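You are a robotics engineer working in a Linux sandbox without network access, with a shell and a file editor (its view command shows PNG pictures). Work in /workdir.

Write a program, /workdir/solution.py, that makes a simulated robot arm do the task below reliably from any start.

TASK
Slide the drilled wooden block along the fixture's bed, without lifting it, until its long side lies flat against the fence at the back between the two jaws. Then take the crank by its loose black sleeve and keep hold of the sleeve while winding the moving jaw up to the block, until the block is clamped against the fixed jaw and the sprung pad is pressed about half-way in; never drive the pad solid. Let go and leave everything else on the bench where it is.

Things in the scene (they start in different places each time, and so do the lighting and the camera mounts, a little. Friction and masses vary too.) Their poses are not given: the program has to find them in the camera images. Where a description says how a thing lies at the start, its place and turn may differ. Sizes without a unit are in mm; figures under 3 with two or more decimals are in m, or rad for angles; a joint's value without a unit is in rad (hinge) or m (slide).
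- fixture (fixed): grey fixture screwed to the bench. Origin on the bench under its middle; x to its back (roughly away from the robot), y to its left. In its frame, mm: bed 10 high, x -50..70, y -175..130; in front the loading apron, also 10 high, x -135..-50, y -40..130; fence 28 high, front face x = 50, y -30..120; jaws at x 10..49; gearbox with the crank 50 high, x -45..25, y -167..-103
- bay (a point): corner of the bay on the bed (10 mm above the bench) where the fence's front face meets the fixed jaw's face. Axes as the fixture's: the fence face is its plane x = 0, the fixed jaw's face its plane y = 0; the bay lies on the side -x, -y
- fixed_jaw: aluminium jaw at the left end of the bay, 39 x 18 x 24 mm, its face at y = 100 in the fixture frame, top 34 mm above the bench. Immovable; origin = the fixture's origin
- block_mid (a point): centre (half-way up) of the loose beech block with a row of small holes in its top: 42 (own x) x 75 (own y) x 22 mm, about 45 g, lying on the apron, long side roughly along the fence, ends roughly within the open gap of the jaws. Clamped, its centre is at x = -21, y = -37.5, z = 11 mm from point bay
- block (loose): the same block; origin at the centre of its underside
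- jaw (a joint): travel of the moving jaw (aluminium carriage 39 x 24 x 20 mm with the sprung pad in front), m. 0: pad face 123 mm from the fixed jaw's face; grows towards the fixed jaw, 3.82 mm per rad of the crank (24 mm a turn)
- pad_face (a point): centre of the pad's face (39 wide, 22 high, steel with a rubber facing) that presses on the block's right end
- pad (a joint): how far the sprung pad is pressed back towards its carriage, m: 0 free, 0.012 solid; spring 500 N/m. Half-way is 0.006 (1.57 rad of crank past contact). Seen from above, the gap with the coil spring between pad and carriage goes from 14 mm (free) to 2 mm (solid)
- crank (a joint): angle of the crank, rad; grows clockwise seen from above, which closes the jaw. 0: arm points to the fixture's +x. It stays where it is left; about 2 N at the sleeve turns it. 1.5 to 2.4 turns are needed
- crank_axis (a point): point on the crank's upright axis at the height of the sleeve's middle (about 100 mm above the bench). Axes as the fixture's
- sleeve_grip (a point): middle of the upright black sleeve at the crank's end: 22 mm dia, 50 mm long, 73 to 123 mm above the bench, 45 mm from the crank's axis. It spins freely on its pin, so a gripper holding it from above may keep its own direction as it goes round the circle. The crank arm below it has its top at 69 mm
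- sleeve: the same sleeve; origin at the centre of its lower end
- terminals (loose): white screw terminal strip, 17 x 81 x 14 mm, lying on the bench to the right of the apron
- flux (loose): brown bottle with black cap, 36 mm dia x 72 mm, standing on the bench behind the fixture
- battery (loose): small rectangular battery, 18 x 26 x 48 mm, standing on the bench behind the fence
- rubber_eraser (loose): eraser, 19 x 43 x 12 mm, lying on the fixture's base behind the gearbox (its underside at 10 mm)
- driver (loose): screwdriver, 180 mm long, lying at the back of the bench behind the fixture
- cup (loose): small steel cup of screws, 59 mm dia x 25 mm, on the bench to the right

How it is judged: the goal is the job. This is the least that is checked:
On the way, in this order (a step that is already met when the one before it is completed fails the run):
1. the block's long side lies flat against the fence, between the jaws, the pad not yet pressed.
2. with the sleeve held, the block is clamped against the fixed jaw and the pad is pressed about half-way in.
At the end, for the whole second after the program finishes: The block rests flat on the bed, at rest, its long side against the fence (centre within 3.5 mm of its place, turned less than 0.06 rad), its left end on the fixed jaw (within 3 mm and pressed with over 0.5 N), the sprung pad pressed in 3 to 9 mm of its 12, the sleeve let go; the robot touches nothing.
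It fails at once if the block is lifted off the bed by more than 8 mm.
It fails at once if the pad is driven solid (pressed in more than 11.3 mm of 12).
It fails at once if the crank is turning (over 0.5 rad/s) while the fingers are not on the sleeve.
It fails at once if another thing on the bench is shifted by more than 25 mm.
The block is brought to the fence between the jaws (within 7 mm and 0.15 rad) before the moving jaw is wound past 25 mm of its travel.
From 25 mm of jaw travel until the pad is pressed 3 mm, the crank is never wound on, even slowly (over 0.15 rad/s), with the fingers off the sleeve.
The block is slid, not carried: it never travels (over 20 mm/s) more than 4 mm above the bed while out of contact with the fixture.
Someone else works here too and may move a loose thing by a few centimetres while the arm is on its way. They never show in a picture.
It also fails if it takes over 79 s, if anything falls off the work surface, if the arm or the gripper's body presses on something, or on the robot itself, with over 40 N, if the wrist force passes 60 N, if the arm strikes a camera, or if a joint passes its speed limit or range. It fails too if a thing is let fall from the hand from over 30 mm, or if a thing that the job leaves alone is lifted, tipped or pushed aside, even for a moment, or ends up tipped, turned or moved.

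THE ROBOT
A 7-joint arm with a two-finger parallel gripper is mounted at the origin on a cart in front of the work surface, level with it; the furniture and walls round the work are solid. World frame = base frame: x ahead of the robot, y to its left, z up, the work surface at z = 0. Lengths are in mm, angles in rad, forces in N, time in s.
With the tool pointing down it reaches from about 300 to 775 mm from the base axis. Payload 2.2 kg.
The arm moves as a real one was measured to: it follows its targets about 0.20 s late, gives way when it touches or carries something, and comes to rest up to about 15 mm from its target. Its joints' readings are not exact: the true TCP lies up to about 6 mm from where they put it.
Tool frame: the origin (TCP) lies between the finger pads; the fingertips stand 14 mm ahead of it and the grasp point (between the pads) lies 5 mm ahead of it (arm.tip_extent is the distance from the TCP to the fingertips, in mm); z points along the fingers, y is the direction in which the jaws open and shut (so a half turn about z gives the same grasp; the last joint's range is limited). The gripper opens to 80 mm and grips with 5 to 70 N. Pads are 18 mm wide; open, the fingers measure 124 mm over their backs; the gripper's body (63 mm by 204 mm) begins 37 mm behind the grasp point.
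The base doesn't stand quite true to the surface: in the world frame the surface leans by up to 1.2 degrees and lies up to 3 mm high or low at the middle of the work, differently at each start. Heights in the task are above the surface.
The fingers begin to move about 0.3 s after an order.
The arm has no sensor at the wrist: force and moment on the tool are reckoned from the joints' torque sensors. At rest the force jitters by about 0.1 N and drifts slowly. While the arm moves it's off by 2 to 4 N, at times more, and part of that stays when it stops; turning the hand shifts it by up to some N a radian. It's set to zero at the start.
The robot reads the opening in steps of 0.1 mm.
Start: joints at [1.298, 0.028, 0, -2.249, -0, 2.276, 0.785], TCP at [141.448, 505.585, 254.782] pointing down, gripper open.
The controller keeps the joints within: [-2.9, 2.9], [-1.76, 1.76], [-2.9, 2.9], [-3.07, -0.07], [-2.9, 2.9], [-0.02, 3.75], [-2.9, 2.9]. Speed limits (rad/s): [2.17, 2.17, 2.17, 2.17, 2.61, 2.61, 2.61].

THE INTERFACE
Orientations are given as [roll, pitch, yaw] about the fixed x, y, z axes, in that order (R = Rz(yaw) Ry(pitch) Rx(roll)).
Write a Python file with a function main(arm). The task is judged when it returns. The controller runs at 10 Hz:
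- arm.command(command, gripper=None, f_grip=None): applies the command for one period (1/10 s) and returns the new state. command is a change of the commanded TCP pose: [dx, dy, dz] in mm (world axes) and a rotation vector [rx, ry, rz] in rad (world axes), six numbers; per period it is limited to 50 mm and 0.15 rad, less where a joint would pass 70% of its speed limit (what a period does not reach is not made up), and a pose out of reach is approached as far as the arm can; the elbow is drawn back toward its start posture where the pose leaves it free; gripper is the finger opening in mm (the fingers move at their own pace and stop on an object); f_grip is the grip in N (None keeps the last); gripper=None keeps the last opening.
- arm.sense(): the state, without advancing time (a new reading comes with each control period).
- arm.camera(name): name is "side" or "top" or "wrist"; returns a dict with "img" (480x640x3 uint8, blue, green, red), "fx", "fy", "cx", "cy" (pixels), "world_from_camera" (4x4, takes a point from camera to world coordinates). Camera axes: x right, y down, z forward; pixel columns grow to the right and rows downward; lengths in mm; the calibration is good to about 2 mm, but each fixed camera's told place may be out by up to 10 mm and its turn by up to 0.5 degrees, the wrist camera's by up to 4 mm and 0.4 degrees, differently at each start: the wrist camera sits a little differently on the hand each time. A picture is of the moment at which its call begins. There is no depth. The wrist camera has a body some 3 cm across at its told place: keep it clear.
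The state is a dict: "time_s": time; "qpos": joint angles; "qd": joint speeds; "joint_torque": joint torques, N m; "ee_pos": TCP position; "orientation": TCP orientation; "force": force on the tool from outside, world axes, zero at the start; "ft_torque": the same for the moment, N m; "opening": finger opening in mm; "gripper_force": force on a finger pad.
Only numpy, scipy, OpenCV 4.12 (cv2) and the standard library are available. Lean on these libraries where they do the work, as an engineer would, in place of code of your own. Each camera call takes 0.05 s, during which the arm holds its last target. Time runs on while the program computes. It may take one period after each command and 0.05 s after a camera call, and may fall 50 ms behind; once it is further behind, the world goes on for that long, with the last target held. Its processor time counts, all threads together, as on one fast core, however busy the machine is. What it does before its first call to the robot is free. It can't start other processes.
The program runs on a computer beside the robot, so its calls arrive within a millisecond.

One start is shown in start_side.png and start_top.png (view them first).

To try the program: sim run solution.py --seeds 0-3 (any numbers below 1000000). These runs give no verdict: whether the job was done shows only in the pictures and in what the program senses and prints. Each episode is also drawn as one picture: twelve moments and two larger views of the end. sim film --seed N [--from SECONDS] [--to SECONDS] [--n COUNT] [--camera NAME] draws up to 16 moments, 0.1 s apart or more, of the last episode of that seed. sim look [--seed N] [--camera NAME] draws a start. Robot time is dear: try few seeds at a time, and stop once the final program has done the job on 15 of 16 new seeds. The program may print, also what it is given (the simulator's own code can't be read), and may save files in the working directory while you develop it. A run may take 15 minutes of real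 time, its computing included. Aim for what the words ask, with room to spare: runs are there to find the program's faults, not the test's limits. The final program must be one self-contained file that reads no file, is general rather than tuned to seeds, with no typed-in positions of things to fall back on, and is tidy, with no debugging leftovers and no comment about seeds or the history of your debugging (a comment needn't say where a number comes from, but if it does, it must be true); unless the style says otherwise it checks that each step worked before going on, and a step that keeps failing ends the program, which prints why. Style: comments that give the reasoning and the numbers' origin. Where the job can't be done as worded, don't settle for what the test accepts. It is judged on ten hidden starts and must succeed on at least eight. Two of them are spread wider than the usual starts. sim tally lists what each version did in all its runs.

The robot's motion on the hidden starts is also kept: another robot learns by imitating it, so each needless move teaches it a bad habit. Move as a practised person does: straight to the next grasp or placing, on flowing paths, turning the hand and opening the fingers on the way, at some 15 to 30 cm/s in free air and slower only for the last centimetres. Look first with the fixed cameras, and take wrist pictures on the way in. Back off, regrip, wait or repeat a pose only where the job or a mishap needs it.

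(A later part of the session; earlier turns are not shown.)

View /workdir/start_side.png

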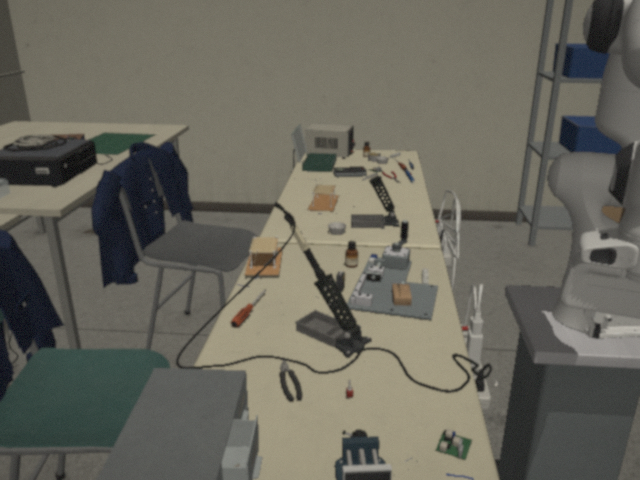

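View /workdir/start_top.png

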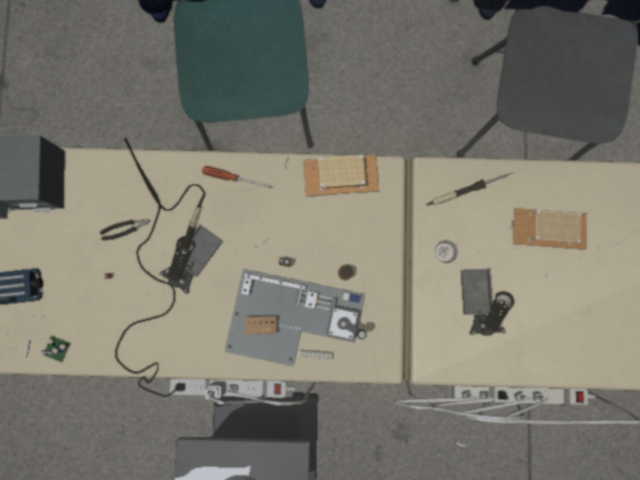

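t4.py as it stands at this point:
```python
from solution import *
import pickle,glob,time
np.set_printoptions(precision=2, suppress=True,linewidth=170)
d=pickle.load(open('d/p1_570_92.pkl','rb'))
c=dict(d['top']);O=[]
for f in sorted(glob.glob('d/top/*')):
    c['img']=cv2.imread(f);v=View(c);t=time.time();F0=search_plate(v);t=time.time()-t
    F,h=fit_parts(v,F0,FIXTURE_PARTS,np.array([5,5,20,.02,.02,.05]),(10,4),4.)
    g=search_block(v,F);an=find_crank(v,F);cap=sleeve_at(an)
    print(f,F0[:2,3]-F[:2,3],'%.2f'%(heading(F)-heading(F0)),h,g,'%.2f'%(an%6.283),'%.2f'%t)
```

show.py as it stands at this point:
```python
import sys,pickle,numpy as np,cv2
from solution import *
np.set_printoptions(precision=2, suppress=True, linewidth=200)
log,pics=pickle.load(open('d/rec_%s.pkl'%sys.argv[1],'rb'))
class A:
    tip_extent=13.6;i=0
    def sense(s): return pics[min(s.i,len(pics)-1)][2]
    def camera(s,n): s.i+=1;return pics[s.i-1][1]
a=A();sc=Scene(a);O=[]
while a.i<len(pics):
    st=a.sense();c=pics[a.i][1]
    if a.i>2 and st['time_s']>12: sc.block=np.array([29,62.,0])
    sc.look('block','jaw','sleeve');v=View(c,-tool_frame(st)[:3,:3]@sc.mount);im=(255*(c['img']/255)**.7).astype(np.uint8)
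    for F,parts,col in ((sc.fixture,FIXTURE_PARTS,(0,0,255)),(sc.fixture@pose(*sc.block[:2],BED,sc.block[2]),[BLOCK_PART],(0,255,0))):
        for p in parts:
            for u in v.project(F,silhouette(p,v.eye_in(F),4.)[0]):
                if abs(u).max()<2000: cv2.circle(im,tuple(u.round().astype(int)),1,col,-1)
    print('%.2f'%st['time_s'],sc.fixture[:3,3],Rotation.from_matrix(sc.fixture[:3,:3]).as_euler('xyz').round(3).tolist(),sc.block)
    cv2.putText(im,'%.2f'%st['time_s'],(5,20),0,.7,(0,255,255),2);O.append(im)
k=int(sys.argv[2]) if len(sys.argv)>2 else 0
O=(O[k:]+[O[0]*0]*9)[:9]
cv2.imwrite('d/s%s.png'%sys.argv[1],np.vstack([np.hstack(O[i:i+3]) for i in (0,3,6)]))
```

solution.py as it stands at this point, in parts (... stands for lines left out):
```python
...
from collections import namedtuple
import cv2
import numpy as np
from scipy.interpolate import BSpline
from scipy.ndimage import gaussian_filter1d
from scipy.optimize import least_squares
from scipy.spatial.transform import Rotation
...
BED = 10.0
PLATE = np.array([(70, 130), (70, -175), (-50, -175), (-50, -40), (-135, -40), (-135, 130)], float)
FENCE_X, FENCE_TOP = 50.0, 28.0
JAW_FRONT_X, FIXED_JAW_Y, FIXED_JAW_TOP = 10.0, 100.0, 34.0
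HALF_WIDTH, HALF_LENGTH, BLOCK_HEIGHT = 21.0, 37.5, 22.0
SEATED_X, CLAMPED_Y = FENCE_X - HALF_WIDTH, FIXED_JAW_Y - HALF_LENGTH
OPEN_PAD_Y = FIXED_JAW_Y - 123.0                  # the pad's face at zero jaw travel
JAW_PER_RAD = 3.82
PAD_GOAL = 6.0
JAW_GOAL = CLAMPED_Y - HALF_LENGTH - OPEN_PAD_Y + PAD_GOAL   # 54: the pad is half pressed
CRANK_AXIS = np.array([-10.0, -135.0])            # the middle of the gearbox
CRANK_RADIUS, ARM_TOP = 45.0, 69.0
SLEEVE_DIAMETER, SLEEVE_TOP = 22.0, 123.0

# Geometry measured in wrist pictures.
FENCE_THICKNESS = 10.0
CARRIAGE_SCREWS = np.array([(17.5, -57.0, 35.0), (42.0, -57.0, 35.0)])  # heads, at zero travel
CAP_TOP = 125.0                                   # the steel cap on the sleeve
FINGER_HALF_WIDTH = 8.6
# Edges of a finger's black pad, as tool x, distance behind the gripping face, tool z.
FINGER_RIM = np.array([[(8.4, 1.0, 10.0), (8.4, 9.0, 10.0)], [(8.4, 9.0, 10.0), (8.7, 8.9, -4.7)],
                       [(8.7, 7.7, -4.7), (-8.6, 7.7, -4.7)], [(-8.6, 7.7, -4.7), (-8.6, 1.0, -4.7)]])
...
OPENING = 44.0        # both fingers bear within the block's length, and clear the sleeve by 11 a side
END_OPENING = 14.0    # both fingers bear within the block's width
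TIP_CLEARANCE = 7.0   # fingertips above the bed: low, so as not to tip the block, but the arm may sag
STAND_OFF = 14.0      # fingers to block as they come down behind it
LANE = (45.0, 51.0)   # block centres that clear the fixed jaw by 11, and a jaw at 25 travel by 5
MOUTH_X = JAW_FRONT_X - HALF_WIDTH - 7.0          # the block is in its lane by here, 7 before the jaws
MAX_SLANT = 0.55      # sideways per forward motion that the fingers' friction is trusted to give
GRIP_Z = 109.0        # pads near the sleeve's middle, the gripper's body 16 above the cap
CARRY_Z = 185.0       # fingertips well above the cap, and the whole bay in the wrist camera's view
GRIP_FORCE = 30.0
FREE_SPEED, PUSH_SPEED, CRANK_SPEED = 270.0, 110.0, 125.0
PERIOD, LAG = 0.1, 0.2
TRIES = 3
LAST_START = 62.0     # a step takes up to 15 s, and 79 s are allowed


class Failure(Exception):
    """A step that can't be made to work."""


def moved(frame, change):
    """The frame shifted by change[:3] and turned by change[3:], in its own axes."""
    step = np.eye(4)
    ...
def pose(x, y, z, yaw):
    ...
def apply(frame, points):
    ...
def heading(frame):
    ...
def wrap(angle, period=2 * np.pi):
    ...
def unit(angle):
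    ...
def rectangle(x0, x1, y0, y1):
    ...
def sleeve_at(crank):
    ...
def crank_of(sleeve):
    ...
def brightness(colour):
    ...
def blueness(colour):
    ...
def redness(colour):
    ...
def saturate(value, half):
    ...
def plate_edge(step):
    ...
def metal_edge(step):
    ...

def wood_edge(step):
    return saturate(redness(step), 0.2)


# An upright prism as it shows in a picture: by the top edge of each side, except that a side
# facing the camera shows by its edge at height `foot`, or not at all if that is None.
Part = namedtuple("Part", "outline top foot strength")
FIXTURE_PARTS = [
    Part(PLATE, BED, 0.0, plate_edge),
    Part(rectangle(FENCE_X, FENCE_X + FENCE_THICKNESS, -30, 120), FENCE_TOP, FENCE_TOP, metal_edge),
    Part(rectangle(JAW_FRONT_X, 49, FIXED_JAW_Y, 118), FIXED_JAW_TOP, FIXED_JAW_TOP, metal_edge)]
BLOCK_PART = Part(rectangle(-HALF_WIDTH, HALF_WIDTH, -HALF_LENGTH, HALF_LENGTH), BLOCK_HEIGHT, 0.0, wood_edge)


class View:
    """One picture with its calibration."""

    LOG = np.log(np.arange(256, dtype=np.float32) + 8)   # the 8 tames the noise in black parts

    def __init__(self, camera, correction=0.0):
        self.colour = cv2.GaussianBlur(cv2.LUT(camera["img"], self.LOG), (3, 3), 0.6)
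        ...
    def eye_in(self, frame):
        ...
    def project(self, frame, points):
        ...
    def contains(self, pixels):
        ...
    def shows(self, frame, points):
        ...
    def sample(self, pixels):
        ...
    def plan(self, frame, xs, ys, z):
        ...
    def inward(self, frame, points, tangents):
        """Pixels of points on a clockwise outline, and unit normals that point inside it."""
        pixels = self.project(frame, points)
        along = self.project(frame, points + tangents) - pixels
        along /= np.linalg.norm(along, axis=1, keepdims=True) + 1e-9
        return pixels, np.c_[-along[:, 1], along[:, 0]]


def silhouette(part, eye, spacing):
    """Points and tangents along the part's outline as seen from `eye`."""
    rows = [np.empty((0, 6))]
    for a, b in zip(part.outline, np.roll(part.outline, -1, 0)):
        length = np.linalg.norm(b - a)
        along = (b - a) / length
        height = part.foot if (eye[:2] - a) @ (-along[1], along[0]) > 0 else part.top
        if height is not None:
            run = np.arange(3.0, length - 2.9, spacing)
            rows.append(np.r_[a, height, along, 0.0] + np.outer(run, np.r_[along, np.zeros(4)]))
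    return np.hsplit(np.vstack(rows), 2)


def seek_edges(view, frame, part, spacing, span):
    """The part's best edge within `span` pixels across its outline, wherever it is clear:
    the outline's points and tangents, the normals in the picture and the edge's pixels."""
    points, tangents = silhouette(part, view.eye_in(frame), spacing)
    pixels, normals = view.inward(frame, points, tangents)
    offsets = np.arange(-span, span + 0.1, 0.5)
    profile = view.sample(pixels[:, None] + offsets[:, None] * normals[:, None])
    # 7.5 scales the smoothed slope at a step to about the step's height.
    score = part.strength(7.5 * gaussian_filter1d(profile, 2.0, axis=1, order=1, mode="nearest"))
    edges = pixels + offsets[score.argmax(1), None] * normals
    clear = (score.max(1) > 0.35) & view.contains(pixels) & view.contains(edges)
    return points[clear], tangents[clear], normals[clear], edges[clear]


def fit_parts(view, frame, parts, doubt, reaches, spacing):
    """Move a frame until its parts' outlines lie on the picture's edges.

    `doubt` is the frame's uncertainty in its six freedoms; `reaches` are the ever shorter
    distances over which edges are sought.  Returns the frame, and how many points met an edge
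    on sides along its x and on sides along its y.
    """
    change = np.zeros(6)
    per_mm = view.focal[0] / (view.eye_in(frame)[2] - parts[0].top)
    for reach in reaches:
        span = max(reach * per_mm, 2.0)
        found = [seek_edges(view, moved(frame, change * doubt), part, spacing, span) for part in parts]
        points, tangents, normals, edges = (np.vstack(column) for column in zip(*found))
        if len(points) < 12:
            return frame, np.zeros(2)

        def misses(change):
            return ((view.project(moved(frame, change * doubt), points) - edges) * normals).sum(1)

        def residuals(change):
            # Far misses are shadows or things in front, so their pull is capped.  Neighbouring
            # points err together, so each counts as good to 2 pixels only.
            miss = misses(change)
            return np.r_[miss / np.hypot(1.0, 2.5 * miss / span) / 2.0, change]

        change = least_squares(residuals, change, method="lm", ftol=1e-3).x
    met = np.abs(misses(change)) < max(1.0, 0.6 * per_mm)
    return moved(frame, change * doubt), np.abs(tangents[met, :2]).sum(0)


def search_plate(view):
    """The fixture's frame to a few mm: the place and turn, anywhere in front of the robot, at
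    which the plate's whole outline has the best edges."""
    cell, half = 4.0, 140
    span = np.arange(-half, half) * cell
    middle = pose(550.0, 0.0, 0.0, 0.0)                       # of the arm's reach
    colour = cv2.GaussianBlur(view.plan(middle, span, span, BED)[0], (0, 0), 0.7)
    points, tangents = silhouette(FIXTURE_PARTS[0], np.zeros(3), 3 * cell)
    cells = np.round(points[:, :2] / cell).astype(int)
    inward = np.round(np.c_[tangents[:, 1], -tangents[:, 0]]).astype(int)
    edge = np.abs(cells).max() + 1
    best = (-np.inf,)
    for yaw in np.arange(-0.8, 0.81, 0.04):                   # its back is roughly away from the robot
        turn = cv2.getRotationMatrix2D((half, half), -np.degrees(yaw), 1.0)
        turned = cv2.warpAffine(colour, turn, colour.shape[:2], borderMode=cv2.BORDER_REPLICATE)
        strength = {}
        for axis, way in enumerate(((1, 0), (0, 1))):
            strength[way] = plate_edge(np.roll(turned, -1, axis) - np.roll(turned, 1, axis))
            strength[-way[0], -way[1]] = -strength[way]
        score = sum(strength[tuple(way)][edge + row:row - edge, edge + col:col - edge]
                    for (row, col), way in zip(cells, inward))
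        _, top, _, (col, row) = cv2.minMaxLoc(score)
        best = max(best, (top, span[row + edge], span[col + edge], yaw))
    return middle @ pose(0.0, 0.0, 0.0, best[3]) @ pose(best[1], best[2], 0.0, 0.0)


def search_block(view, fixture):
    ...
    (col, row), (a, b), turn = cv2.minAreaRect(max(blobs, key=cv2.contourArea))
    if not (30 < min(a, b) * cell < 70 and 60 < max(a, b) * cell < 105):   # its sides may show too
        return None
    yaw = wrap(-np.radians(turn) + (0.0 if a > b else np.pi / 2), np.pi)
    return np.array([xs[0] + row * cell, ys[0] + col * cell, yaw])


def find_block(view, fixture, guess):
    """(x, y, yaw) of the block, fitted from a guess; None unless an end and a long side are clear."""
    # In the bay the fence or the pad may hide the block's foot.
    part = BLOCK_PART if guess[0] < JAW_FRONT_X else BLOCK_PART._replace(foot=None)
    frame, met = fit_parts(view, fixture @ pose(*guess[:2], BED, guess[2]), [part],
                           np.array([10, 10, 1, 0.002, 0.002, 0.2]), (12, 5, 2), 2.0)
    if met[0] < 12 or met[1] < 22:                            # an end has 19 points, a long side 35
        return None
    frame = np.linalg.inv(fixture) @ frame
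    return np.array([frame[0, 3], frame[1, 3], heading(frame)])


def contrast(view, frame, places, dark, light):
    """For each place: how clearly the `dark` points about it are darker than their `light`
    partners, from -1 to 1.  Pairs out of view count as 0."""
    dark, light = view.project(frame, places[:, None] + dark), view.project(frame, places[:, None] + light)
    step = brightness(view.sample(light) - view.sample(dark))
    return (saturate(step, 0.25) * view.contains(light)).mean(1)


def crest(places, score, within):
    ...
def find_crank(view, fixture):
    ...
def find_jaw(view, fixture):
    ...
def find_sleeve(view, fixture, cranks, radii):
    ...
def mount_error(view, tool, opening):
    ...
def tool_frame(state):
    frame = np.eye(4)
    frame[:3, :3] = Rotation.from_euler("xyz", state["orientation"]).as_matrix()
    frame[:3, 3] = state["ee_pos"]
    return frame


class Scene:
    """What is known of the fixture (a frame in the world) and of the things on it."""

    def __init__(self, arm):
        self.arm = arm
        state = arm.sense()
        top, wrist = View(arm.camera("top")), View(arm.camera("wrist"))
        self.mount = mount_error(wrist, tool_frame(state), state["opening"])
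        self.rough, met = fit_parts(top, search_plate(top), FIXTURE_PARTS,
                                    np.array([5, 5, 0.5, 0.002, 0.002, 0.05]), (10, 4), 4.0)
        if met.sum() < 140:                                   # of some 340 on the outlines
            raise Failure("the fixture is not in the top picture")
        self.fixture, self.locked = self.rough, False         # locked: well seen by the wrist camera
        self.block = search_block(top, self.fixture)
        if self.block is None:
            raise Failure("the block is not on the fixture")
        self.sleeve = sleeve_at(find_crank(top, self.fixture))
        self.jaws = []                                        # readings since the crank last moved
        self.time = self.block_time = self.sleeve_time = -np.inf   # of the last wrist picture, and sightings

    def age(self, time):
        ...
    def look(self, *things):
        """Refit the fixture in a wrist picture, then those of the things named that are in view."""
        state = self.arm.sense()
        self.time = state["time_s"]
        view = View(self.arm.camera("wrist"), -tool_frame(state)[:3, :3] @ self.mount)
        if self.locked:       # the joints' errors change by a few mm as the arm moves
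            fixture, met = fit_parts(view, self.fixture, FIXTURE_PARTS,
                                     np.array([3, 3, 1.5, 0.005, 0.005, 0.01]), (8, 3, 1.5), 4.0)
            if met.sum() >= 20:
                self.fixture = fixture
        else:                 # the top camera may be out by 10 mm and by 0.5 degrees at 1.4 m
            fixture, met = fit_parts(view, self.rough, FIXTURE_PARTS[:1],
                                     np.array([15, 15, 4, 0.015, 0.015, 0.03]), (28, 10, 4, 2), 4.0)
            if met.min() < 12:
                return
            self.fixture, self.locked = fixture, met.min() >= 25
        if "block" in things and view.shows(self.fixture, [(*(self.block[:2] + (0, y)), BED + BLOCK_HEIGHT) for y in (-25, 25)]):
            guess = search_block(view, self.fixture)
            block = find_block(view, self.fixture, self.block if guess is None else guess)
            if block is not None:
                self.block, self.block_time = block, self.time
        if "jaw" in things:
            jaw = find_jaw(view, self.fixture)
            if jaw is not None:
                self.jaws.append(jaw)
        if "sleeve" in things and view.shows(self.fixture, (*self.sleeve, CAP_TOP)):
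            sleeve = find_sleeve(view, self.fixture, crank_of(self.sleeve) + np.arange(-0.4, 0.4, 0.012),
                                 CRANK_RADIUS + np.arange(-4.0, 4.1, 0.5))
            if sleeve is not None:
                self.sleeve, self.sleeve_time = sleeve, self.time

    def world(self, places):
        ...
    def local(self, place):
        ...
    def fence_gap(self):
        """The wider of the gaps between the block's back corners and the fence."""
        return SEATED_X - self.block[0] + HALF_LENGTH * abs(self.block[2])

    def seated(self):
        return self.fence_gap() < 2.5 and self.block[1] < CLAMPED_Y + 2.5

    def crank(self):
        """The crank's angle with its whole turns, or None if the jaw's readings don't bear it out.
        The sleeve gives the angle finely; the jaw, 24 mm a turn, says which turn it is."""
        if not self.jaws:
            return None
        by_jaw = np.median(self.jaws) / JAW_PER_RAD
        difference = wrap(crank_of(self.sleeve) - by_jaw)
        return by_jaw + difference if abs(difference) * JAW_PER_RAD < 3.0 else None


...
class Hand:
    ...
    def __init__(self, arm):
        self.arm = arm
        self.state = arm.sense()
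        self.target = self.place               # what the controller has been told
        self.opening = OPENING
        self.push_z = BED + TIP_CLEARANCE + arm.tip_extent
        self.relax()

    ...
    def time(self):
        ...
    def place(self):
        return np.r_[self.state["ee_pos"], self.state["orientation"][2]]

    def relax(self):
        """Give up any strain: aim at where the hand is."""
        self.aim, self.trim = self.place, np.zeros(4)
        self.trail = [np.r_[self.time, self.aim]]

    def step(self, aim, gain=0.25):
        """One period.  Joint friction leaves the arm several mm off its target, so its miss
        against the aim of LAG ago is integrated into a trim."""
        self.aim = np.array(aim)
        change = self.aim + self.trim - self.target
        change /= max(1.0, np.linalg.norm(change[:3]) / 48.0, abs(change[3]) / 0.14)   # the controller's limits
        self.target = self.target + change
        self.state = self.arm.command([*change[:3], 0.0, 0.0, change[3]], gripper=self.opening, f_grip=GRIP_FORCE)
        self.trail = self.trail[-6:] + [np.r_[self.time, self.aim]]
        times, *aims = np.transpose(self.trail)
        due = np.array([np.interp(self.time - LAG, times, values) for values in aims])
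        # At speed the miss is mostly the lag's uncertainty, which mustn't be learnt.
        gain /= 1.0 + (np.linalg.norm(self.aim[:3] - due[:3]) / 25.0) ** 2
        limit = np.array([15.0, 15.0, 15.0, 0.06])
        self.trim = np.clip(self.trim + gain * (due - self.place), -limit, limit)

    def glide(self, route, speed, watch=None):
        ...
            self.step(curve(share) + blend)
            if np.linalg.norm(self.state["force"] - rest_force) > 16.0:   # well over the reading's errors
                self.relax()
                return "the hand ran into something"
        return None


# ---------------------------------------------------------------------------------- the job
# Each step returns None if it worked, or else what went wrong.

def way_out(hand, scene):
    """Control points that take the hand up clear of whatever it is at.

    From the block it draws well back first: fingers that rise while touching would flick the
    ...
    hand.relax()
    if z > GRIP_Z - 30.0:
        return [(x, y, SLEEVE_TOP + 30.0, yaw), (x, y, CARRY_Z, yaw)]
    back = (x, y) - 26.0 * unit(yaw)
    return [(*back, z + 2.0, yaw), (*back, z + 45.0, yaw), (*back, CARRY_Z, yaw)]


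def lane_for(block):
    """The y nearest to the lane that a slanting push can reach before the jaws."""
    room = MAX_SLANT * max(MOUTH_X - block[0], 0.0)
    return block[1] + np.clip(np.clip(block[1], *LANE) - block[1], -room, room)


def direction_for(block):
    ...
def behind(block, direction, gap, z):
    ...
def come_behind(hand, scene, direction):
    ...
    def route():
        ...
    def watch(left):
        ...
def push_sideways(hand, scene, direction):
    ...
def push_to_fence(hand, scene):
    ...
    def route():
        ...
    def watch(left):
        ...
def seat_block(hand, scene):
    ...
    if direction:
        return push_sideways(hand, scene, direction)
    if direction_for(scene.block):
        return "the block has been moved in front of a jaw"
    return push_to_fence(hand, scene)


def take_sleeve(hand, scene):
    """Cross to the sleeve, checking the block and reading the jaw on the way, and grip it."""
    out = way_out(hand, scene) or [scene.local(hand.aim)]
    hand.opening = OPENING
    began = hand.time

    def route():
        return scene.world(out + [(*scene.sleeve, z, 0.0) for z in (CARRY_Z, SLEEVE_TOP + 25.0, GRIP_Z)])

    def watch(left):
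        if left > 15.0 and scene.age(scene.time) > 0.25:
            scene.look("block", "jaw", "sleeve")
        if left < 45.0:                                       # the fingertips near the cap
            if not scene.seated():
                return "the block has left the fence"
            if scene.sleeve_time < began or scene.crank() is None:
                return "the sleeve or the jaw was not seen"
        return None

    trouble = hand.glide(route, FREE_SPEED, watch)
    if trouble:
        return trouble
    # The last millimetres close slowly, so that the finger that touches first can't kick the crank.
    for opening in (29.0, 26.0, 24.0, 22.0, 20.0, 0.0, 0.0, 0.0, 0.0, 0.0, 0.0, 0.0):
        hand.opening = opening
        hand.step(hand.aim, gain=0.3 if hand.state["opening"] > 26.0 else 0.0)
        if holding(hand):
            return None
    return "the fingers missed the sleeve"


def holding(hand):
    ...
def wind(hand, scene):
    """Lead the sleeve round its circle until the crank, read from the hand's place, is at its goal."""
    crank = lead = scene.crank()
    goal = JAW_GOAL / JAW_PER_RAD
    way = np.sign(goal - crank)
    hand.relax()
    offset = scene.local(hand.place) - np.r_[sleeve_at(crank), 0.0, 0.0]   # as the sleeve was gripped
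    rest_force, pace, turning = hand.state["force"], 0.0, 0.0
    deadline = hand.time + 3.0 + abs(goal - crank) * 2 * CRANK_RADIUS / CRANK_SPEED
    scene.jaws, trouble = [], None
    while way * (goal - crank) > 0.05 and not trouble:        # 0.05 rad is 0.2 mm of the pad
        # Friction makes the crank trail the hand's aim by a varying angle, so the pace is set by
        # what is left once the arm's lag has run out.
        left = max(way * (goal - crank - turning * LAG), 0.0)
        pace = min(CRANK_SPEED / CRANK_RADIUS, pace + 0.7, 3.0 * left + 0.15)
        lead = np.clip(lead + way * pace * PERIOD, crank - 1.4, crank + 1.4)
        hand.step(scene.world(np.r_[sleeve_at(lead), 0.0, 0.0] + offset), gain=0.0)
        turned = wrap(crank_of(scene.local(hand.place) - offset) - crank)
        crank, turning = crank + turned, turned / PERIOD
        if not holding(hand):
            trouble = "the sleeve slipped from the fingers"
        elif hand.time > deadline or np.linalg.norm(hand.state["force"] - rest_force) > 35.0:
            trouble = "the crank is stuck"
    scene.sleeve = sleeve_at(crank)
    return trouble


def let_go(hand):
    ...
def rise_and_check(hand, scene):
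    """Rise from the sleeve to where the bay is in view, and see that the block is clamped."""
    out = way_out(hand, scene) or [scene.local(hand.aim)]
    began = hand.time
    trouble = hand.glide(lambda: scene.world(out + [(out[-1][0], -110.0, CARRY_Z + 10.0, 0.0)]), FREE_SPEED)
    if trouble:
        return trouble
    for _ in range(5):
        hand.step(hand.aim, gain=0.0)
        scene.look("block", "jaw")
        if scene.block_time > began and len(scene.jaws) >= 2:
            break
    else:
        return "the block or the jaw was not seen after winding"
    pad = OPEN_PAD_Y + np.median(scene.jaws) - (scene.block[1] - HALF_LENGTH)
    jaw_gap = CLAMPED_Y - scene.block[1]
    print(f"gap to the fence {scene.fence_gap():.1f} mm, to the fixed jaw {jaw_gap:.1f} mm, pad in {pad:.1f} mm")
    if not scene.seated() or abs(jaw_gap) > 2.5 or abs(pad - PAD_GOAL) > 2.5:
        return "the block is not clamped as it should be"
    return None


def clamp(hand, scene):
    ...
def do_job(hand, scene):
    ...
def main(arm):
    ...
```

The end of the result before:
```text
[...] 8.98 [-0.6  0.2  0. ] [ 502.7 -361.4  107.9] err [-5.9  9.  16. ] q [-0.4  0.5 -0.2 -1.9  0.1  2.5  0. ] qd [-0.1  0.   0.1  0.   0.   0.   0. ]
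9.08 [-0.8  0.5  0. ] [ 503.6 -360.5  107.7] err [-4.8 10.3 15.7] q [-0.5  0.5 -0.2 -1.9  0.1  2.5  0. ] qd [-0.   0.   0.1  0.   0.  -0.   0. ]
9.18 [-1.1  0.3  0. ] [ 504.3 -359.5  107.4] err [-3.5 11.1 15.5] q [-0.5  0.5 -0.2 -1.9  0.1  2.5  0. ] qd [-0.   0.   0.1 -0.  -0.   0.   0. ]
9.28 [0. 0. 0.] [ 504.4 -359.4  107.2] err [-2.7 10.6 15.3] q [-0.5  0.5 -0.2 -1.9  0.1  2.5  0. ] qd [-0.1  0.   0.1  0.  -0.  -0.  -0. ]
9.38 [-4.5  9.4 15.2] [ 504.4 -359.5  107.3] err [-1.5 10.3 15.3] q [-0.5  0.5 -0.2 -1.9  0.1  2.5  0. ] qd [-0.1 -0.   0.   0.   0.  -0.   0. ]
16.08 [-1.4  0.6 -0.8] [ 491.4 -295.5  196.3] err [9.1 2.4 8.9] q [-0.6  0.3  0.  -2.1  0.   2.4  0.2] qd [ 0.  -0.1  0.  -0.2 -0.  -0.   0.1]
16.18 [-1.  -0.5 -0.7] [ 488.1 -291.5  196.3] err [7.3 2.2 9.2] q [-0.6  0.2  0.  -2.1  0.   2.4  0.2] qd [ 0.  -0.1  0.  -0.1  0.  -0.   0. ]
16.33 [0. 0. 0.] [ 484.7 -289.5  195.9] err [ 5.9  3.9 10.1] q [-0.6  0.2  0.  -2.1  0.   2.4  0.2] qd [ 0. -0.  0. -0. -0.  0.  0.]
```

```bash
cd /workdir; python3 - <<'E'
s=open('solution.py').read()
def rep(a,b,n=1):
    global s
    assert s.count(a)>=1,a
    s=s.replace(a,b)
def between(a,b,new):
    global s
    i=s.index(a);j=s.index(b,i);s=s[:i]+new+s[j:]

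between("# Geometry measured in wrist pictures.","class Failure",'''BODY_HALF_LENGTH = 102.0                          # of the gripper's body, along the fingers' travel
SPEED_LIMITS = np.array([2.17] * 4 + [2.61] * 3)

# The arm is a Franka Panda; its published (modified) Denavit-Hartenberg a, d, alpha.
LINKS = [(0, 333, 0), (0, 0, -np.pi / 2), (0, 316, np.pi / 2), (82.5, 0, np.pi / 2),
         (-82.5, 384, -np.pi / 2), (0, 0, np.pi / 2), (88, 0, np.pi / 2)]

# Measured in wrist pictures.
FENCE_THICKNESS = 10.0
CARRIAGE_SCREWS = np.array([(17.5, -57.0, 35.0), (42.0, -57.0, 35.0)])  # heads, at zero travel
SPINDLE_END_Y = -13.0                             # it stands out of the pad when the jaw is wide open
CAP_TOP = 125.0                                   # the steel cap on the sleeve
FINGER_HALF_WIDTH = 8.6
# Edges of a finger's black pad, as tool x, distance behind the gripping face, tool z.
FINGER_RIM = np.array([[(8.4, 1.0, 10.0), (8.4, 9.0, 10.0)], [(8.4, 9.0, 10.0), (8.7, 8.9, -4.7)],
                       [(8.7, 7.7, -4.7), (-8.6, 7.7, -4.7)], [(-8.6, 7.7, -4.7), (-8.6, 1.0, -4.7)]])
PICTURE_LAG = 0.01    # motion blur makes a picture seem 0 to about 0.02 s old

# Choices.
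OPENING = 44.0        # both fingers bear within the block's length, and clear the sleeve by 11 a side
END_OPENING = 14.0    # both fingers bear within the block's width
TIP_CLEARANCE = 10.0  # fingertips above the bed: half-way up the block leaves room to err both ways
STAND_OFF = 14.0      # fingers to block as they come down behind it
MOUTH_X = JAW_FRONT_X - HALF_WIDTH - 7.0          # the block is in its lane by here, 7 before the jaws
GRIP_Z = 109.0        # pads near the sleeve's middle, the gripper's body 16 above the cap
CARRY_Z = 185.0       # fingertips well above the cap, and the whole bay in the wrist camera's view
GRIP_FORCE = 30.0
FREE_SPEED, CRANK_SPEED = 270.0, 125.0
PERIOD, LAG = 0.1, 0.2
TRIES = 3
LAST_START = 62.0     # a step takes up to 15 s, and 79 s are allowed
BUMP = "the hand ran into something"

# A way of pushing to the fence: the range of y for the block's centre as it enters the bay, how
# far the hand keeps to the right of that centre, the fingers' opening, the sideways motion per
# forward motion that the fingers are trusted to give, and the speed.
Push = namedtuple("Push", "lane shift opening slant speed")
# This lane clears the fixed jaw by 11, and the moving jaw by 5 even at 25 of travel.
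CENTRED_PUSH = Push((45.0, 51.0), 0.0, OPENING, 0.55, 110.0)


''')
rep("SLEEVE_DIAMETER, SLEEVE_TOP = 22.0, 123.0\n\n","SLEEVE_DIAMETER, SLEEVE_TOP = 22.0, 123.0\n")
between('Part = namedtuple','class View','''# Its edges are sampled every `spacing`.
Part = namedtuple("Part", "outline top foot strength spacing")
PLATE_PART = Part(PLATE, BED, 0.0, plate_edge, 4.0)
FIXTURE_PARTS = [
    PLATE_PART,
    Part(rectangle(FENCE_X, FENCE_X + FENCE_THICKNESS, -30, 120), FENCE_TOP, FENCE_TOP, metal_edge, 4.0),
    Part(rectangle(JAW_FRONT_X, 49, FIXED_JAW_Y, 118), FIXED_JAW_TOP, FIXED_JAW_TOP, metal_edge, 4.0)]
BLOCK_PART = Part(rectangle(-HALF_WIDTH, HALF_WIDTH, -HALF_LENGTH, HALF_LENGTH), BLOCK_HEIGHT, 0.0, wood_edge, 2.0)


''')
rep("def silhouette(part, eye, spacing):","def silhouette(part, eye):")
rep("length - 2.9, spacing)","length - 2.9, part.spacing)")
rep("def seek_edges(view, frame, part, spacing, span):","def seek_edges(view, frame, part, span):")
rep("silhouette(part, view.eye_in(frame), spacing)","silhouette(part, view.eye_in(frame))")
rep("silhouette(FIXTURE_PARTS[0], np.zeros(3), 3 * cell)","silhouette(PLATE_PART._replace(spacing=3 * cell), np.zeros(3))")
rep('''    offsets = np.arange(-span, span + 0.1, 0.5)
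''','''    offsets = np.arange(-span, span + 0.1, 0.5)
''')
between("def fit_parts","def search_plate",'''def fit_parts(view, parts, frames, doubt, reaches):
    """Fit the parts' outlines to the picture's edges.

    `frames(change)` gives each part's frame for a change of the unknowns, whose uncertainties
    are `doubt`; `reaches` are the ever shorter distances over which edges are sought.  Returns
    the change, and for each part how many points met an edge on sides along its x and along its y.
    """
    change = np.zeros(len(doubt))                             # in units of the doubt
    per_mm = view.focal[0] / (view.eye_in(frames(change)[0])[2] - BED)
    for reach in reaches:
        span = max(reach * per_mm, 2.0)
        found = [seek_edges(view, frame, part, span) for frame, part in zip(frames(change * doubt), parts)]

        def misses(change):
            return [((view.project(frame, points) - edges) * normals).sum(1)
                    for frame, (points, _, normals, edges) in zip(frames(change * doubt), found)]

        # Linearised once for each reach, to be done within a control period.
        start, first = change, np.concatenate(misses(change))
        slopes = np.transpose([np.concatenate(misses(start + step)) - first for step in 0.01 * np.eye(len(doubt))]) / 0.01

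        def residuals(change):
            # Far misses are shadows or things in front, so their pull is capped.  Neighbouring
            # points err together, so each counts as good to 2 pixels only.
            miss = first + slopes @ (change - start)
            return np.r_[miss / np.hypot(1.0, 2.0 * miss / span) / 2.0, change]

        change = least_squares(residuals, start, method="lm", ftol=1e-3).x
    met = [np.abs(tangents[np.abs(miss) < max(1.0, 0.6 * per_mm), :2]).sum(0)
           for miss, (_, tangents, _, _) in zip(misses(change), found)]
    return change * doubt, np.array(met)


def fit_fixture(view, fixture, parts, doubt, reaches):
    change, met = fit_parts(view, parts, lambda change: [moved(fixture, change)] * len(parts), np.array(doubt), reaches)
    return moved(fixture, change), met.sum(0)


def fit_fixture_and_block(view, fixture, block, doubt):
    """Fit both at once: from close by little of the fixture shows, and it is the block's size that
    gives the bed's height.  The block is None unless an end and a long side of it are clear."""
    def frames(change):
        frame, (x, y, yaw) = moved(fixture, change[:6]), block + change[6:]
        return [frame] * len(FIXTURE_PARTS) + [frame @ pose(x, y, BED, yaw)]

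    # In the bay the fence or the pad may hide the block's foot.
    part = BLOCK_PART if block[0] < JAW_FRONT_X else BLOCK_PART._replace(foot=None)
    change, met = fit_parts(view, FIXTURE_PARTS + [part], frames, np.r_[doubt, 10, 10, 0.2], (11, 5, 2.5, 1.5))
    clear = met[-1, 0] >= 12 and met[-1, 1] >= 22             # an end has 19 points, a long side 35
    return moved(fixture, change[:6]), block + change[6:] if clear else None


''')
between("def find_block","def contrast",'''def crowded_on_left(view, fixture):
    """Whether something black and bulky, like the holder of the bench's soldering iron, stands
    where the left end of the gripper's body would pass, 65 above the bench."""
    plate = np.median(brightness(view.plan(fixture, np.arange(-130.0, 0.0, 5.0), np.arange(-30.0, 120.0, 5.0), BED)[0]))
    beside = brightness(view.plan(fixture, np.arange(-110.0, 50.0, 3.0), np.arange(120.0, 182.0, 3.0), 65.0)[0])
    return cv2.erode((beside < plate - 0.55).astype(np.uint8), np.ones((4, 4)), borderValue=0).any()


''')
rep('''class Scene:''','''def jacobian(joints, tcp):
    """The TCP's velocity and the tool's spin (rows) for unit speed of each joint (columns)."""
    frame, columns = np.eye(4), []
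    for (a, d, alpha), angle in zip(LINKS, joints):
        frame = moved(frame, np.array([a, 0, 0, alpha, 0, 0.0])) @ pose(0.0, 0.0, d, angle)
        columns.append(np.r_[np.cross(frame[:3, 2], tcp - frame[:3, 3]), frame[:3, 2]])
    return np.transpose(columns)


class Scene:''')
between("        self.rough, met = fit_parts","        if met.sum() < 140",'''        self.rough, met = fit_fixture(top, search_plate(top), FIXTURE_PARTS, (5, 5, 0.5, 0.002, 0.002, 0.05), (10, 4))
''')
rep("        self.jaws = []                                        # readings","        self.crowded = crowded_on_left(top, self.fixture)\n        self.jaws = []                                        # readings")
between('        view = View(self.arm.camera("wrist"), -tool','        if "jaw" in things','''        velocity = jacobian(state["qpos"], state["ee_pos"])[:3] @ state["qd"]
        view = View(self.arm.camera("wrist"), -tool_frame(state)[:3, :3] @ self.mount - PICTURE_LAG * velocity)
        if not self.locked:   # the top camera may be out by 10 mm, and by 0.5 degrees at 1.4 m
            fixture, met = fit_fixture(view, self.rough, [PLATE_PART], (15, 15, 4, 0.015, 0.015, 0.03), (28, 10, 4, 2))
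            if met.min() < 12:
                return
            self.fixture, self.locked = fixture, met.min() >= 25
        doubt = (3, 3, 2.5, 0.004, 0.004, 0.01)               # the joints' errors change as the arm moves
        if "block" in things and view.shows(self.fixture, np.r_[self.block[:2], BED + BLOCK_HEIGHT] + [(0, -25, 0), (0, 25, 0)]):
            guess = search_block(view, self.fixture)
            self.fixture, block = fit_fixture_and_block(view, self.fixture, self.block if guess is None else guess, doubt)
            if block is not None:
                self.block, self.block_time = block, self.time
        else:
            self.fixture = fit_fixture(view, self.fixture, FIXTURE_PARTS, doubt, (8, 3, 1.5))[0]
''')
rep('''    def crank(self):''','''    def rightmost(self):
        """The y of a block that would just graze the moving jaw before it is wound.  The crank
        starts 1.5 to 2.4 turns short of its goal, so its angle alone tells the jaw's travel."""
        middle = JAW_GOAL / JAW_PER_RAD - 1.95 * 2 * np.pi
        travel = (middle + wrap(crank_of(self.sleeve) - middle)) * JAW_PER_RAD
        return max(OPEN_PAD_Y + travel, SPINDLE_END_Y) + HALF_LENGTH

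    def crank(self):''')
between("    def step(self, aim","# ---------------------------------------------------------------------------------- the job",'''    def step(self, aim, steer=True):
        """One period.  Joint friction leaves the arm several mm off its target, so, unless the
        hand is to give way to something, its miss against the aim of LAG ago is fed back."""
        self.aim = np.array(aim)
        change = self.aim + self.trim + 0.4 * self.miss - self.target
        change /= max(1.0, np.linalg.norm(change[:3]) / 48.0, abs(change[3]) / 0.14)   # the controller's limits
        self.target = self.target + change
        self.state = self.arm.command([*change[:3], 0.0, 0.0, change[3]], gripper=self.opening, f_grip=GRIP_FORCE)
        self.trail = self.trail[-6:] + [np.r_[self.time, self.aim]]
        if steer:
            times, *aims = np.transpose(self.trail)
            due = np.array([np.interp(self.time - LAG, times, values) for values in aims])
            limit = np.array([15.0, 15.0, 15.0, 0.06])
            self.miss = np.clip(due - self.place, -limit, limit)
            # At speed the miss comes and goes with the motion, so little of it is learnt.
            gain = 0.2 / (1.0 + (np.linalg.norm(self.aim[:3] - due[:3]) / 15.0) ** 2)
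            self.trim = np.clip(self.trim + gain * self.miss, -limit, limit)

    def top_speed(self, tangent):
        """The speed along `tangent` that takes a joint to 40% of its limit.  The controller drops
        whatever passes 70%, and the step after a picture is half as long again."""
        def joint_change(joints, tcp, change):
            return np.linalg.pinv(jacobian(joints, tcp)) @ np.r_[change[:3], 0.0, 0.0, change[3]]

        ahead = self.state["qpos"] + joint_change(self.state["qpos"], self.place[:3], self.aim - self.place)
        return 0.4 / (np.abs(joint_change(ahead, self.aim[:3], tangent) / SPEED_LIMITS).max() + 1e-6)

    def glide(self, route, speed, watch=None):
        """Follow a smooth curve from here along the control points `route()`, easing in and out.

        `watch(distance left)` is called every period; it may take pictures, or give a reason to
        stop.  The route is asked for afresh each time and its changes are blended in.  Returns
        None on arrival, or else why the hand stopped.
        """
        start, rest_force = self.aim, self.state["force"]
        shares = np.linspace(0.0, 1.0, 200)
        weights = np.array([1, 1, 1, 220])     # mm per radian: at full speed the turning stays within limits
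        share, pace, blend, left = 0.0, 0.0, np.zeros(4), np.inf
        while share < 1.0 or np.linalg.norm(blend[:3]) > 1.0:
            trouble = watch(left) if watch and share > 0.0 else None
            if trouble:
                return trouble
            controls = np.vstack([start, route()])
            curve = BSpline(np.r_[0, 0, np.linspace(0, 1, len(controls) - 1), 1, 1], controls, 2)
            lengths = np.r_[0, np.linalg.norm(np.diff(curve(shares), axis=0) * weights, axis=1).cumsum()]
            blend = 0.55 * (self.aim - curve(share))
            done = np.interp(share, shares, lengths)
            tangent = (curve(np.interp(done + 20.0, lengths, shares)) - curve(share)) / 20.0
            period = PERIOD + min(self.arm.sense()["time_s"] - self.time, 0.05)   # a picture takes time
            braking = 12.0 + np.sqrt(2 * 220.0 * max(lengths[-1] - done - 3.0, 0.0))
            pace = min(speed, pace + 450.0 * period, braking, max(self.top_speed(tangent), 50.0))
            done += pace * period
            share, left = np.interp(done, lengths, shares), max(lengths[-1] - done, 0.0)
            self.step(curve(share) + blend)
            if np.linalg.norm(self.state["force"] - rest_force) > 15.0:   # well over the reading's errors
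                self.relax()
                for _ in range(3):
                    self.step(self.aim, steer=False)
                return BUMP
        return None


''')
rep("self.aim, self.trim = self.place, np.zeros(4)","self.aim, self.trim, self.miss = self.place, np.zeros(4), np.zeros(4)")
between("def lane_for","def take_sleeve",'''def choose_push(scene):
    """With something tall on the left, block and hand keep as far right as the moving jaw and
    the sleeve allow.  The left finger then still bears up to 8 left of the block's middle."""
    if not scene.crowded:
        return CENTRED_PUSH
    shift = 16.0
    clear_of_sleeve = scene.sleeve[1] + SLEEVE_DIAMETER / 2 + 7.0 + BODY_HALF_LENGTH + shift
    lane = max(scene.rightmost() + 7.0, clear_of_sleeve)
    return Push((lane, lane), shift, 30.0, 0.35, 70.0)


def lane_for(block, push):
    """The y nearest to the lane that a slanting push can reach before the jaws."""
    room = push.slant * max(MOUTH_X - block[0], 0.0)
    return block[1] + np.clip(np.clip(block[1], *push.lane) - block[1], -room, room)


def direction_for(scene, push):
    """Where to push: 0, to the fence, unless the block must first go sideways to miss a jaw."""
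    if scene.block[0] > JAW_FRONT_X - HALF_WIDTH + 5.0:       # it is between them already
        return 0.0
    y = lane_for(scene.block, push)
    return -np.pi / 2 if y > CLAMPED_Y - 4.0 else np.pi / 2 if y < scene.rightmost() + 4.0 else 0.0


def behind(hand, block, direction, push, gap=0.0):
    """The hand's place with its fingers `gap` short of the face that sends the block in `direction`."""
    if direction:     # along the fixture's axis, to spare the last joint's range; a turned block's corner stands out
        yaw, depth, shift = direction, HALF_LENGTH + HALF_WIDTH * abs(np.sin(block[2])), 0.0
    else:
        yaw, depth, shift = block[2], HALF_WIDTH, push.shift
    place = block[:2] - (depth + FINGER_HALF_WIDTH + gap) * unit(yaw) - shift * unit(yaw + np.pi / 2)
    return np.r_[place, BED + TIP_CLEARANCE + hand.arm.tip_extent, yaw]


def come_behind(hand, scene, direction, push):
    """Swing over and come down behind the block, watching it on the way in case it is moved."""
    out, start = way_out(hand, scene), hand.aim
    began = hand.time

    def route():
        end = behind(hand, scene.block, direction, push, STAND_OFF)
        way_in = scene.world([*out, (*end[:2], CARRY_Z, end[3]), end])
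        if out:
            return way_in
        # Stay high, have most of the turn done early, and bow outwards: a straight line would
        # fold the arm up close to its base.
        middle = start + (0.55, 0.55, 0.15, 0.75) * (way_in[-1] - start)
        middle[:2] *= max(1.0, min(450.0, np.hypot(*start[:2])) / np.hypot(*middle[:2]))
        return [middle, *way_in]

    def watch(left):
        if scene.local(hand.place)[2] > GRIP_Z:               # nothing is in the fingers' way up here
            hand.opening = END_OPENING if direction else push.opening
        if left < 260.0 and scene.age(scene.time) > (0.3 if left > 80.0 else 0.2):
            scene.look("block")
        if direction_for(scene, push) != direction:
            return "the block is not where it was"
        if left < 40.0 and not (scene.locked and scene.block_time > began):
            return "the block was not seen on the way down"
        return None

    return hand.glide(route, FREE_SPEED, watch)


def push_sideways(hand, scene, direction, push):
    last = np.array([scene.block[0], np.mean(push.lane), 0.0])
    places = [behind(hand, block, direction, push) for block in (scene.block, last)]
    trouble = hand.glide(lambda: scene.world(places), push.speed)
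    if not trouble:
        for _ in range(2):                                    # the arm's lag
            hand.step(hand.aim)
        scene.block = last
    scene.look("block")
    return trouble


def push_to_fence(hand, scene, push):
    """Steer the block into its lane, squaring it on the way, and press it home."""
    first, lane, slip = scene.block, lane_for(scene.block, push), 0.0
    xs = [MOUTH_X, MOUTH_X + 8.0] if first[0] < MOUTH_X - 4.0 else [(first[0] + SEATED_X) / 2]

    def route():
        blocks = [first] + [np.array([x, lane - slip, 0.0]) for x in (*xs, SEATED_X + 1.0)]
        return scene.world([behind(hand, block, 0.0, push) for block in blocks])

    def watch(left):
        nonlocal slip
        if left > 10.0 and scene.age(scene.time) > 0.3:
            scene.look("block")
            if scene.block_time == scene.time:
                place = scene.local(hand.place)
                slip = (scene.block[:2] - place[:2]) @ unit(place[3] + np.pi / 2) - push.shift
        # Beyond 13 mm, a finger is about to lose the block's end.
        return "the block slipped along the fingers" if abs(slip) > 13.0 else None

    trouble = hand.glide(route, push.speed, watch)
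    if trouble:
        return trouble
    for _ in range(8):        # the arm gives about 2 mm per N, so these 12 mm press with a few N only
        hand.step(hand.aim + np.r_[1.5 * unit(hand.aim[3]), 0.0, 0.0], steer=False)
        scene.look("block")
        if scene.block_time == scene.time and scene.fence_gap() < 1.0:
            break
    return None if scene.seated() else "the block did not reach the fence"


def seat_block(hand, scene):
    push = choose_push(scene)
    direction = direction_for(scene, push)
    trouble = come_behind(hand, scene, direction, push)
    if not trouble:
        trouble = push_sideways(hand, scene, direction, push) if direction else push_to_fence(hand, scene, push)
    if trouble == BUMP:
        scene.crowded = True
    return trouble


''')
rep("        self.push_z = BED + TIP_CLEARANCE + arm.tip_extent\n","")
rep('''    out = way_out(hand, scene) or [scene.local(hand.aim)]
    hand.opening = OPENING
    began''','''    out = way_out(hand, scene) or [scene.local(hand.aim)]
    began''')
rep('''        if left > 15.0 and scene.age(scene.time) > 0.25:
            scene.look("block", "jaw", "sleeve")
''','''        z = scene.local(hand.place)[2]
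        if z > GRIP_Z:
            hand.opening = OPENING
        # Lower down, the gripper's body hides the cap.
        if z > SLEEVE_TOP and scene.age(scene.time) > (0.3 if left > 60.0 else 0.2):
            scene.look("block", "jaw", "sleeve")
''')
rep("        if left < 45.0:    ","        if left < 40.0:    ")
rep('gain=0.3 if hand.state["opening"] > 26.0 else 0.0','steer=hand.state["opening"] > 26.0')
rep("gain=0.0","steer=False")
between("    while way * (goal - crank) > 0.05","        lead = np.clip",'''    while not trouble:
        # Friction makes the crank trail the hand's aim by a varying angle, so the pace is set by
        # what will be left once the arm's lag has run out.
        left = way * (goal - crank - turning * LAG)
        if left < 0.0 and way * (goal - crank) < 0.15:        # 0.15 rad is 0.6 mm of the pad
            break
        pace = min(CRANK_SPEED / CRANK_RADIUS, pace + 0.7, 0.6 + 2.5 * max(left, 0.0))
''')
open('solution.py','w').write(s)
E
sed -i 's/silhouette(p,v.eye_in(F),4.)/silhouette(p,v.eye_in(F))/' show.py
cat > t5.py <<'E'
from solution import *
import pickle,glob,time
np.set_printoptions(precision=2, suppress=True,linewidth=170)
log,pics=pickle.load(open('d/rec_46344.pkl','rb'))
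for k in (10,20,30,100):
    a,b,c=[log[k+i][2] for i in (-1,0,1)];print((c['ee_pos']-a['ee_pos'])/(c['time_s']-a['time_s']),jacobian(b['qpos'],b['ee_pos'])@b['qd'])
d=pickle.load(open('d/p1_570_92.pkl','rb'));c=dict(d['top'])
for f in sorted(glob.glob('d/top/*')):
    c['img']=cv2.imread(f);v=View(c);F,h=fit_fixture(v,search_plate(v),FIXTURE_PARTS,np.array([5,5,20,.02,.02,.05]),(10,4))
    if crowded_on_left(v,F): print(f,F[:3,3],heading(F))
E
python3 t5.py; for t in 46137 48762; do time python3 show.py $t; done
```

```text
[  76.66 -224.31  -15.87] [  76.46 -224.14  -15.35   -0.02    0.     -0.67]
[  76.15 -229.47  -19.91] [  75.71 -230.18  -19.41    0.     -0.01   -0.58]
[  46.92 -112.71 -194.47] [  48.24 -116.5  -205.42    0.14    0.     -0.19]
[ 91.63 -40.18   1.33] [ 93.42 -40.25   1.28   0.01   0.01   0.02]
d/top/look_44.png [603.94 -29.04  12.24] -0.07638955842798961
d/top/look_50.png [522.73  18.11 -14.86] -0.16515977059351292
d/top/look_52.png [521.82 -20.28  -9.66] -0.1983009508014819
d/top/look_59.png [566.13  51.88  16.03] -0.17512902173500447
d/top/look_67.png [523.78 -50.64   1.75] -0.027385272241887568
d/top/look_68.png [560.96 -45.85   1.28] 0.08879831542392982
d/top/look_86.png [504.5    4.69  14.05] -0.08874830439961283
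2.77 [ 505.1  -157.08    0.08] [0.0, -0.0, -0.169] [-66.03  38.64  -0.09]
3.12 [ 505.03 -156.59   -7.76] [0.004, -0.007, -0.164] [-64.95  35.49  -0.09]
3.48 [ 504.1  -154.75   -4.74] [0.005, -0.006, -0.161] [-66.32  39.19  -0.09]
3.83 [ 504.74 -155.     -2.65] [0.008, -0.005, -0.162] [-66.46  39.67  -0.09]
4.28 [ 504.8  -152.97   -2.47] [0.014, -0.0, -0.155] [-65.22  37.8   -0.09]
4.62 [ 506.17 -154.22   -2.67] [0.013, 0.003, -0.159] [-62.71  39.07  -0.07]
4.97 [ 504.13 -155.5    -2.25] [0.013, 0.005, -0.161] [-22.15  46.45   0.  ]
5.53 [ 504.78 -157.5    -1.43] [0.013, 0.007, -0.159] [28.68 46.84  0.01]
5.88 [ 504.44 -157.53   -1.13] [0.011, 0.018, -0.155] [28.49 46.87 -0.  ]
6.22 [ 504.23 -156.92   -4.08] [0.01, 0.019, -0.159] [27.12 47.2   0.  ]
6.58 [ 501.81 -157.84   -3.55] [0.009, 0.018, -0.162] [28.47 48.52  0.  ]
6.92 [ 498.6  -160.42   -3.28] [0.008, 0.018, -0.16] [28.47 48.52  0.  ]
7.28 [ 496.73 -157.34   -2.44] [0.01, 0.019, -0.16] [28.47 48.52  0.  ]
16.23 [ 497.71 -157.01   -2.35] [0.01, 0.016, -0.161] [28.91 62.96  0.  ]
16.38 [ 497.88 -157.06   -1.99] [0.009, 0.013, -0.161] [28.98 62.74  0.  ]
2.48 [558.52 -61.25   0.06] [0.0, 0.002, -0.173] [-58.02  54.14   0.14]
2.83 [555.71 -58.38   1.99] [-0.002, 0.003, -0.169] [-57.12  54.51   0.13]
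3.17 [555.03 -58.67   5.24] [-0.003, 0.004, -0.165] [-57.78  54.41   0.13]
3.52 [555.74 -59.62   6.16] [-0.002, 0.006, -0.164] [-57.77  54.24   0.13]
3.98 [556.09 -60.1    5.14] [0.004, 0.007, -0.165] [-57.57  54.28   0.14]
4.33 [558.32 -61.49   4.53] [0.004, 0.007, -0.168] [-54.96  54.43   0.13]
4.67 [555.63 -62.24   5.06] [0.005, 0.007, -0.169] [-18.58  54.57   0.04]
5.22 [556.4  -64.09   5.76] [0.009, 0.004, -0.168] [28.91 53.68  0.  ]
5.58 [557.   -63.99   5.74] [0.01, 0.004, -0.168] [28.94 53.63  0.  ]
5.92 [555.79 -64.04   2.61] [0.009, 0.004, -0.169] [29.19 53.82  0.  ]
6.28 [554.6  -62.13   3.16] [0.009, 0.006, -0.171] [29.07 53.93  0.  ]
6.62 [551.93 -60.53   5.49] [0.01, 0.007, -0.17] [29.23 53.88  0.  ]
6.97 [549.16 -61.15   6.87] [0.01, 0.007, -0.171] [29.23 53.88  0.  ]
15.93 [550.39 -63.84   5.66] [0.009, 0.006, -0.17] [29.26 62.23  0.  ]
16.07 [550.36 -63.58   5.58] [0.009, 0.006, -0.17] [29.17 62.24  0.  ]

real	0m2.457s
user	0m3.003s
sys	0m0.354s

real	0m2.357s
user	0m2.895s
sys	0m0.368s
```

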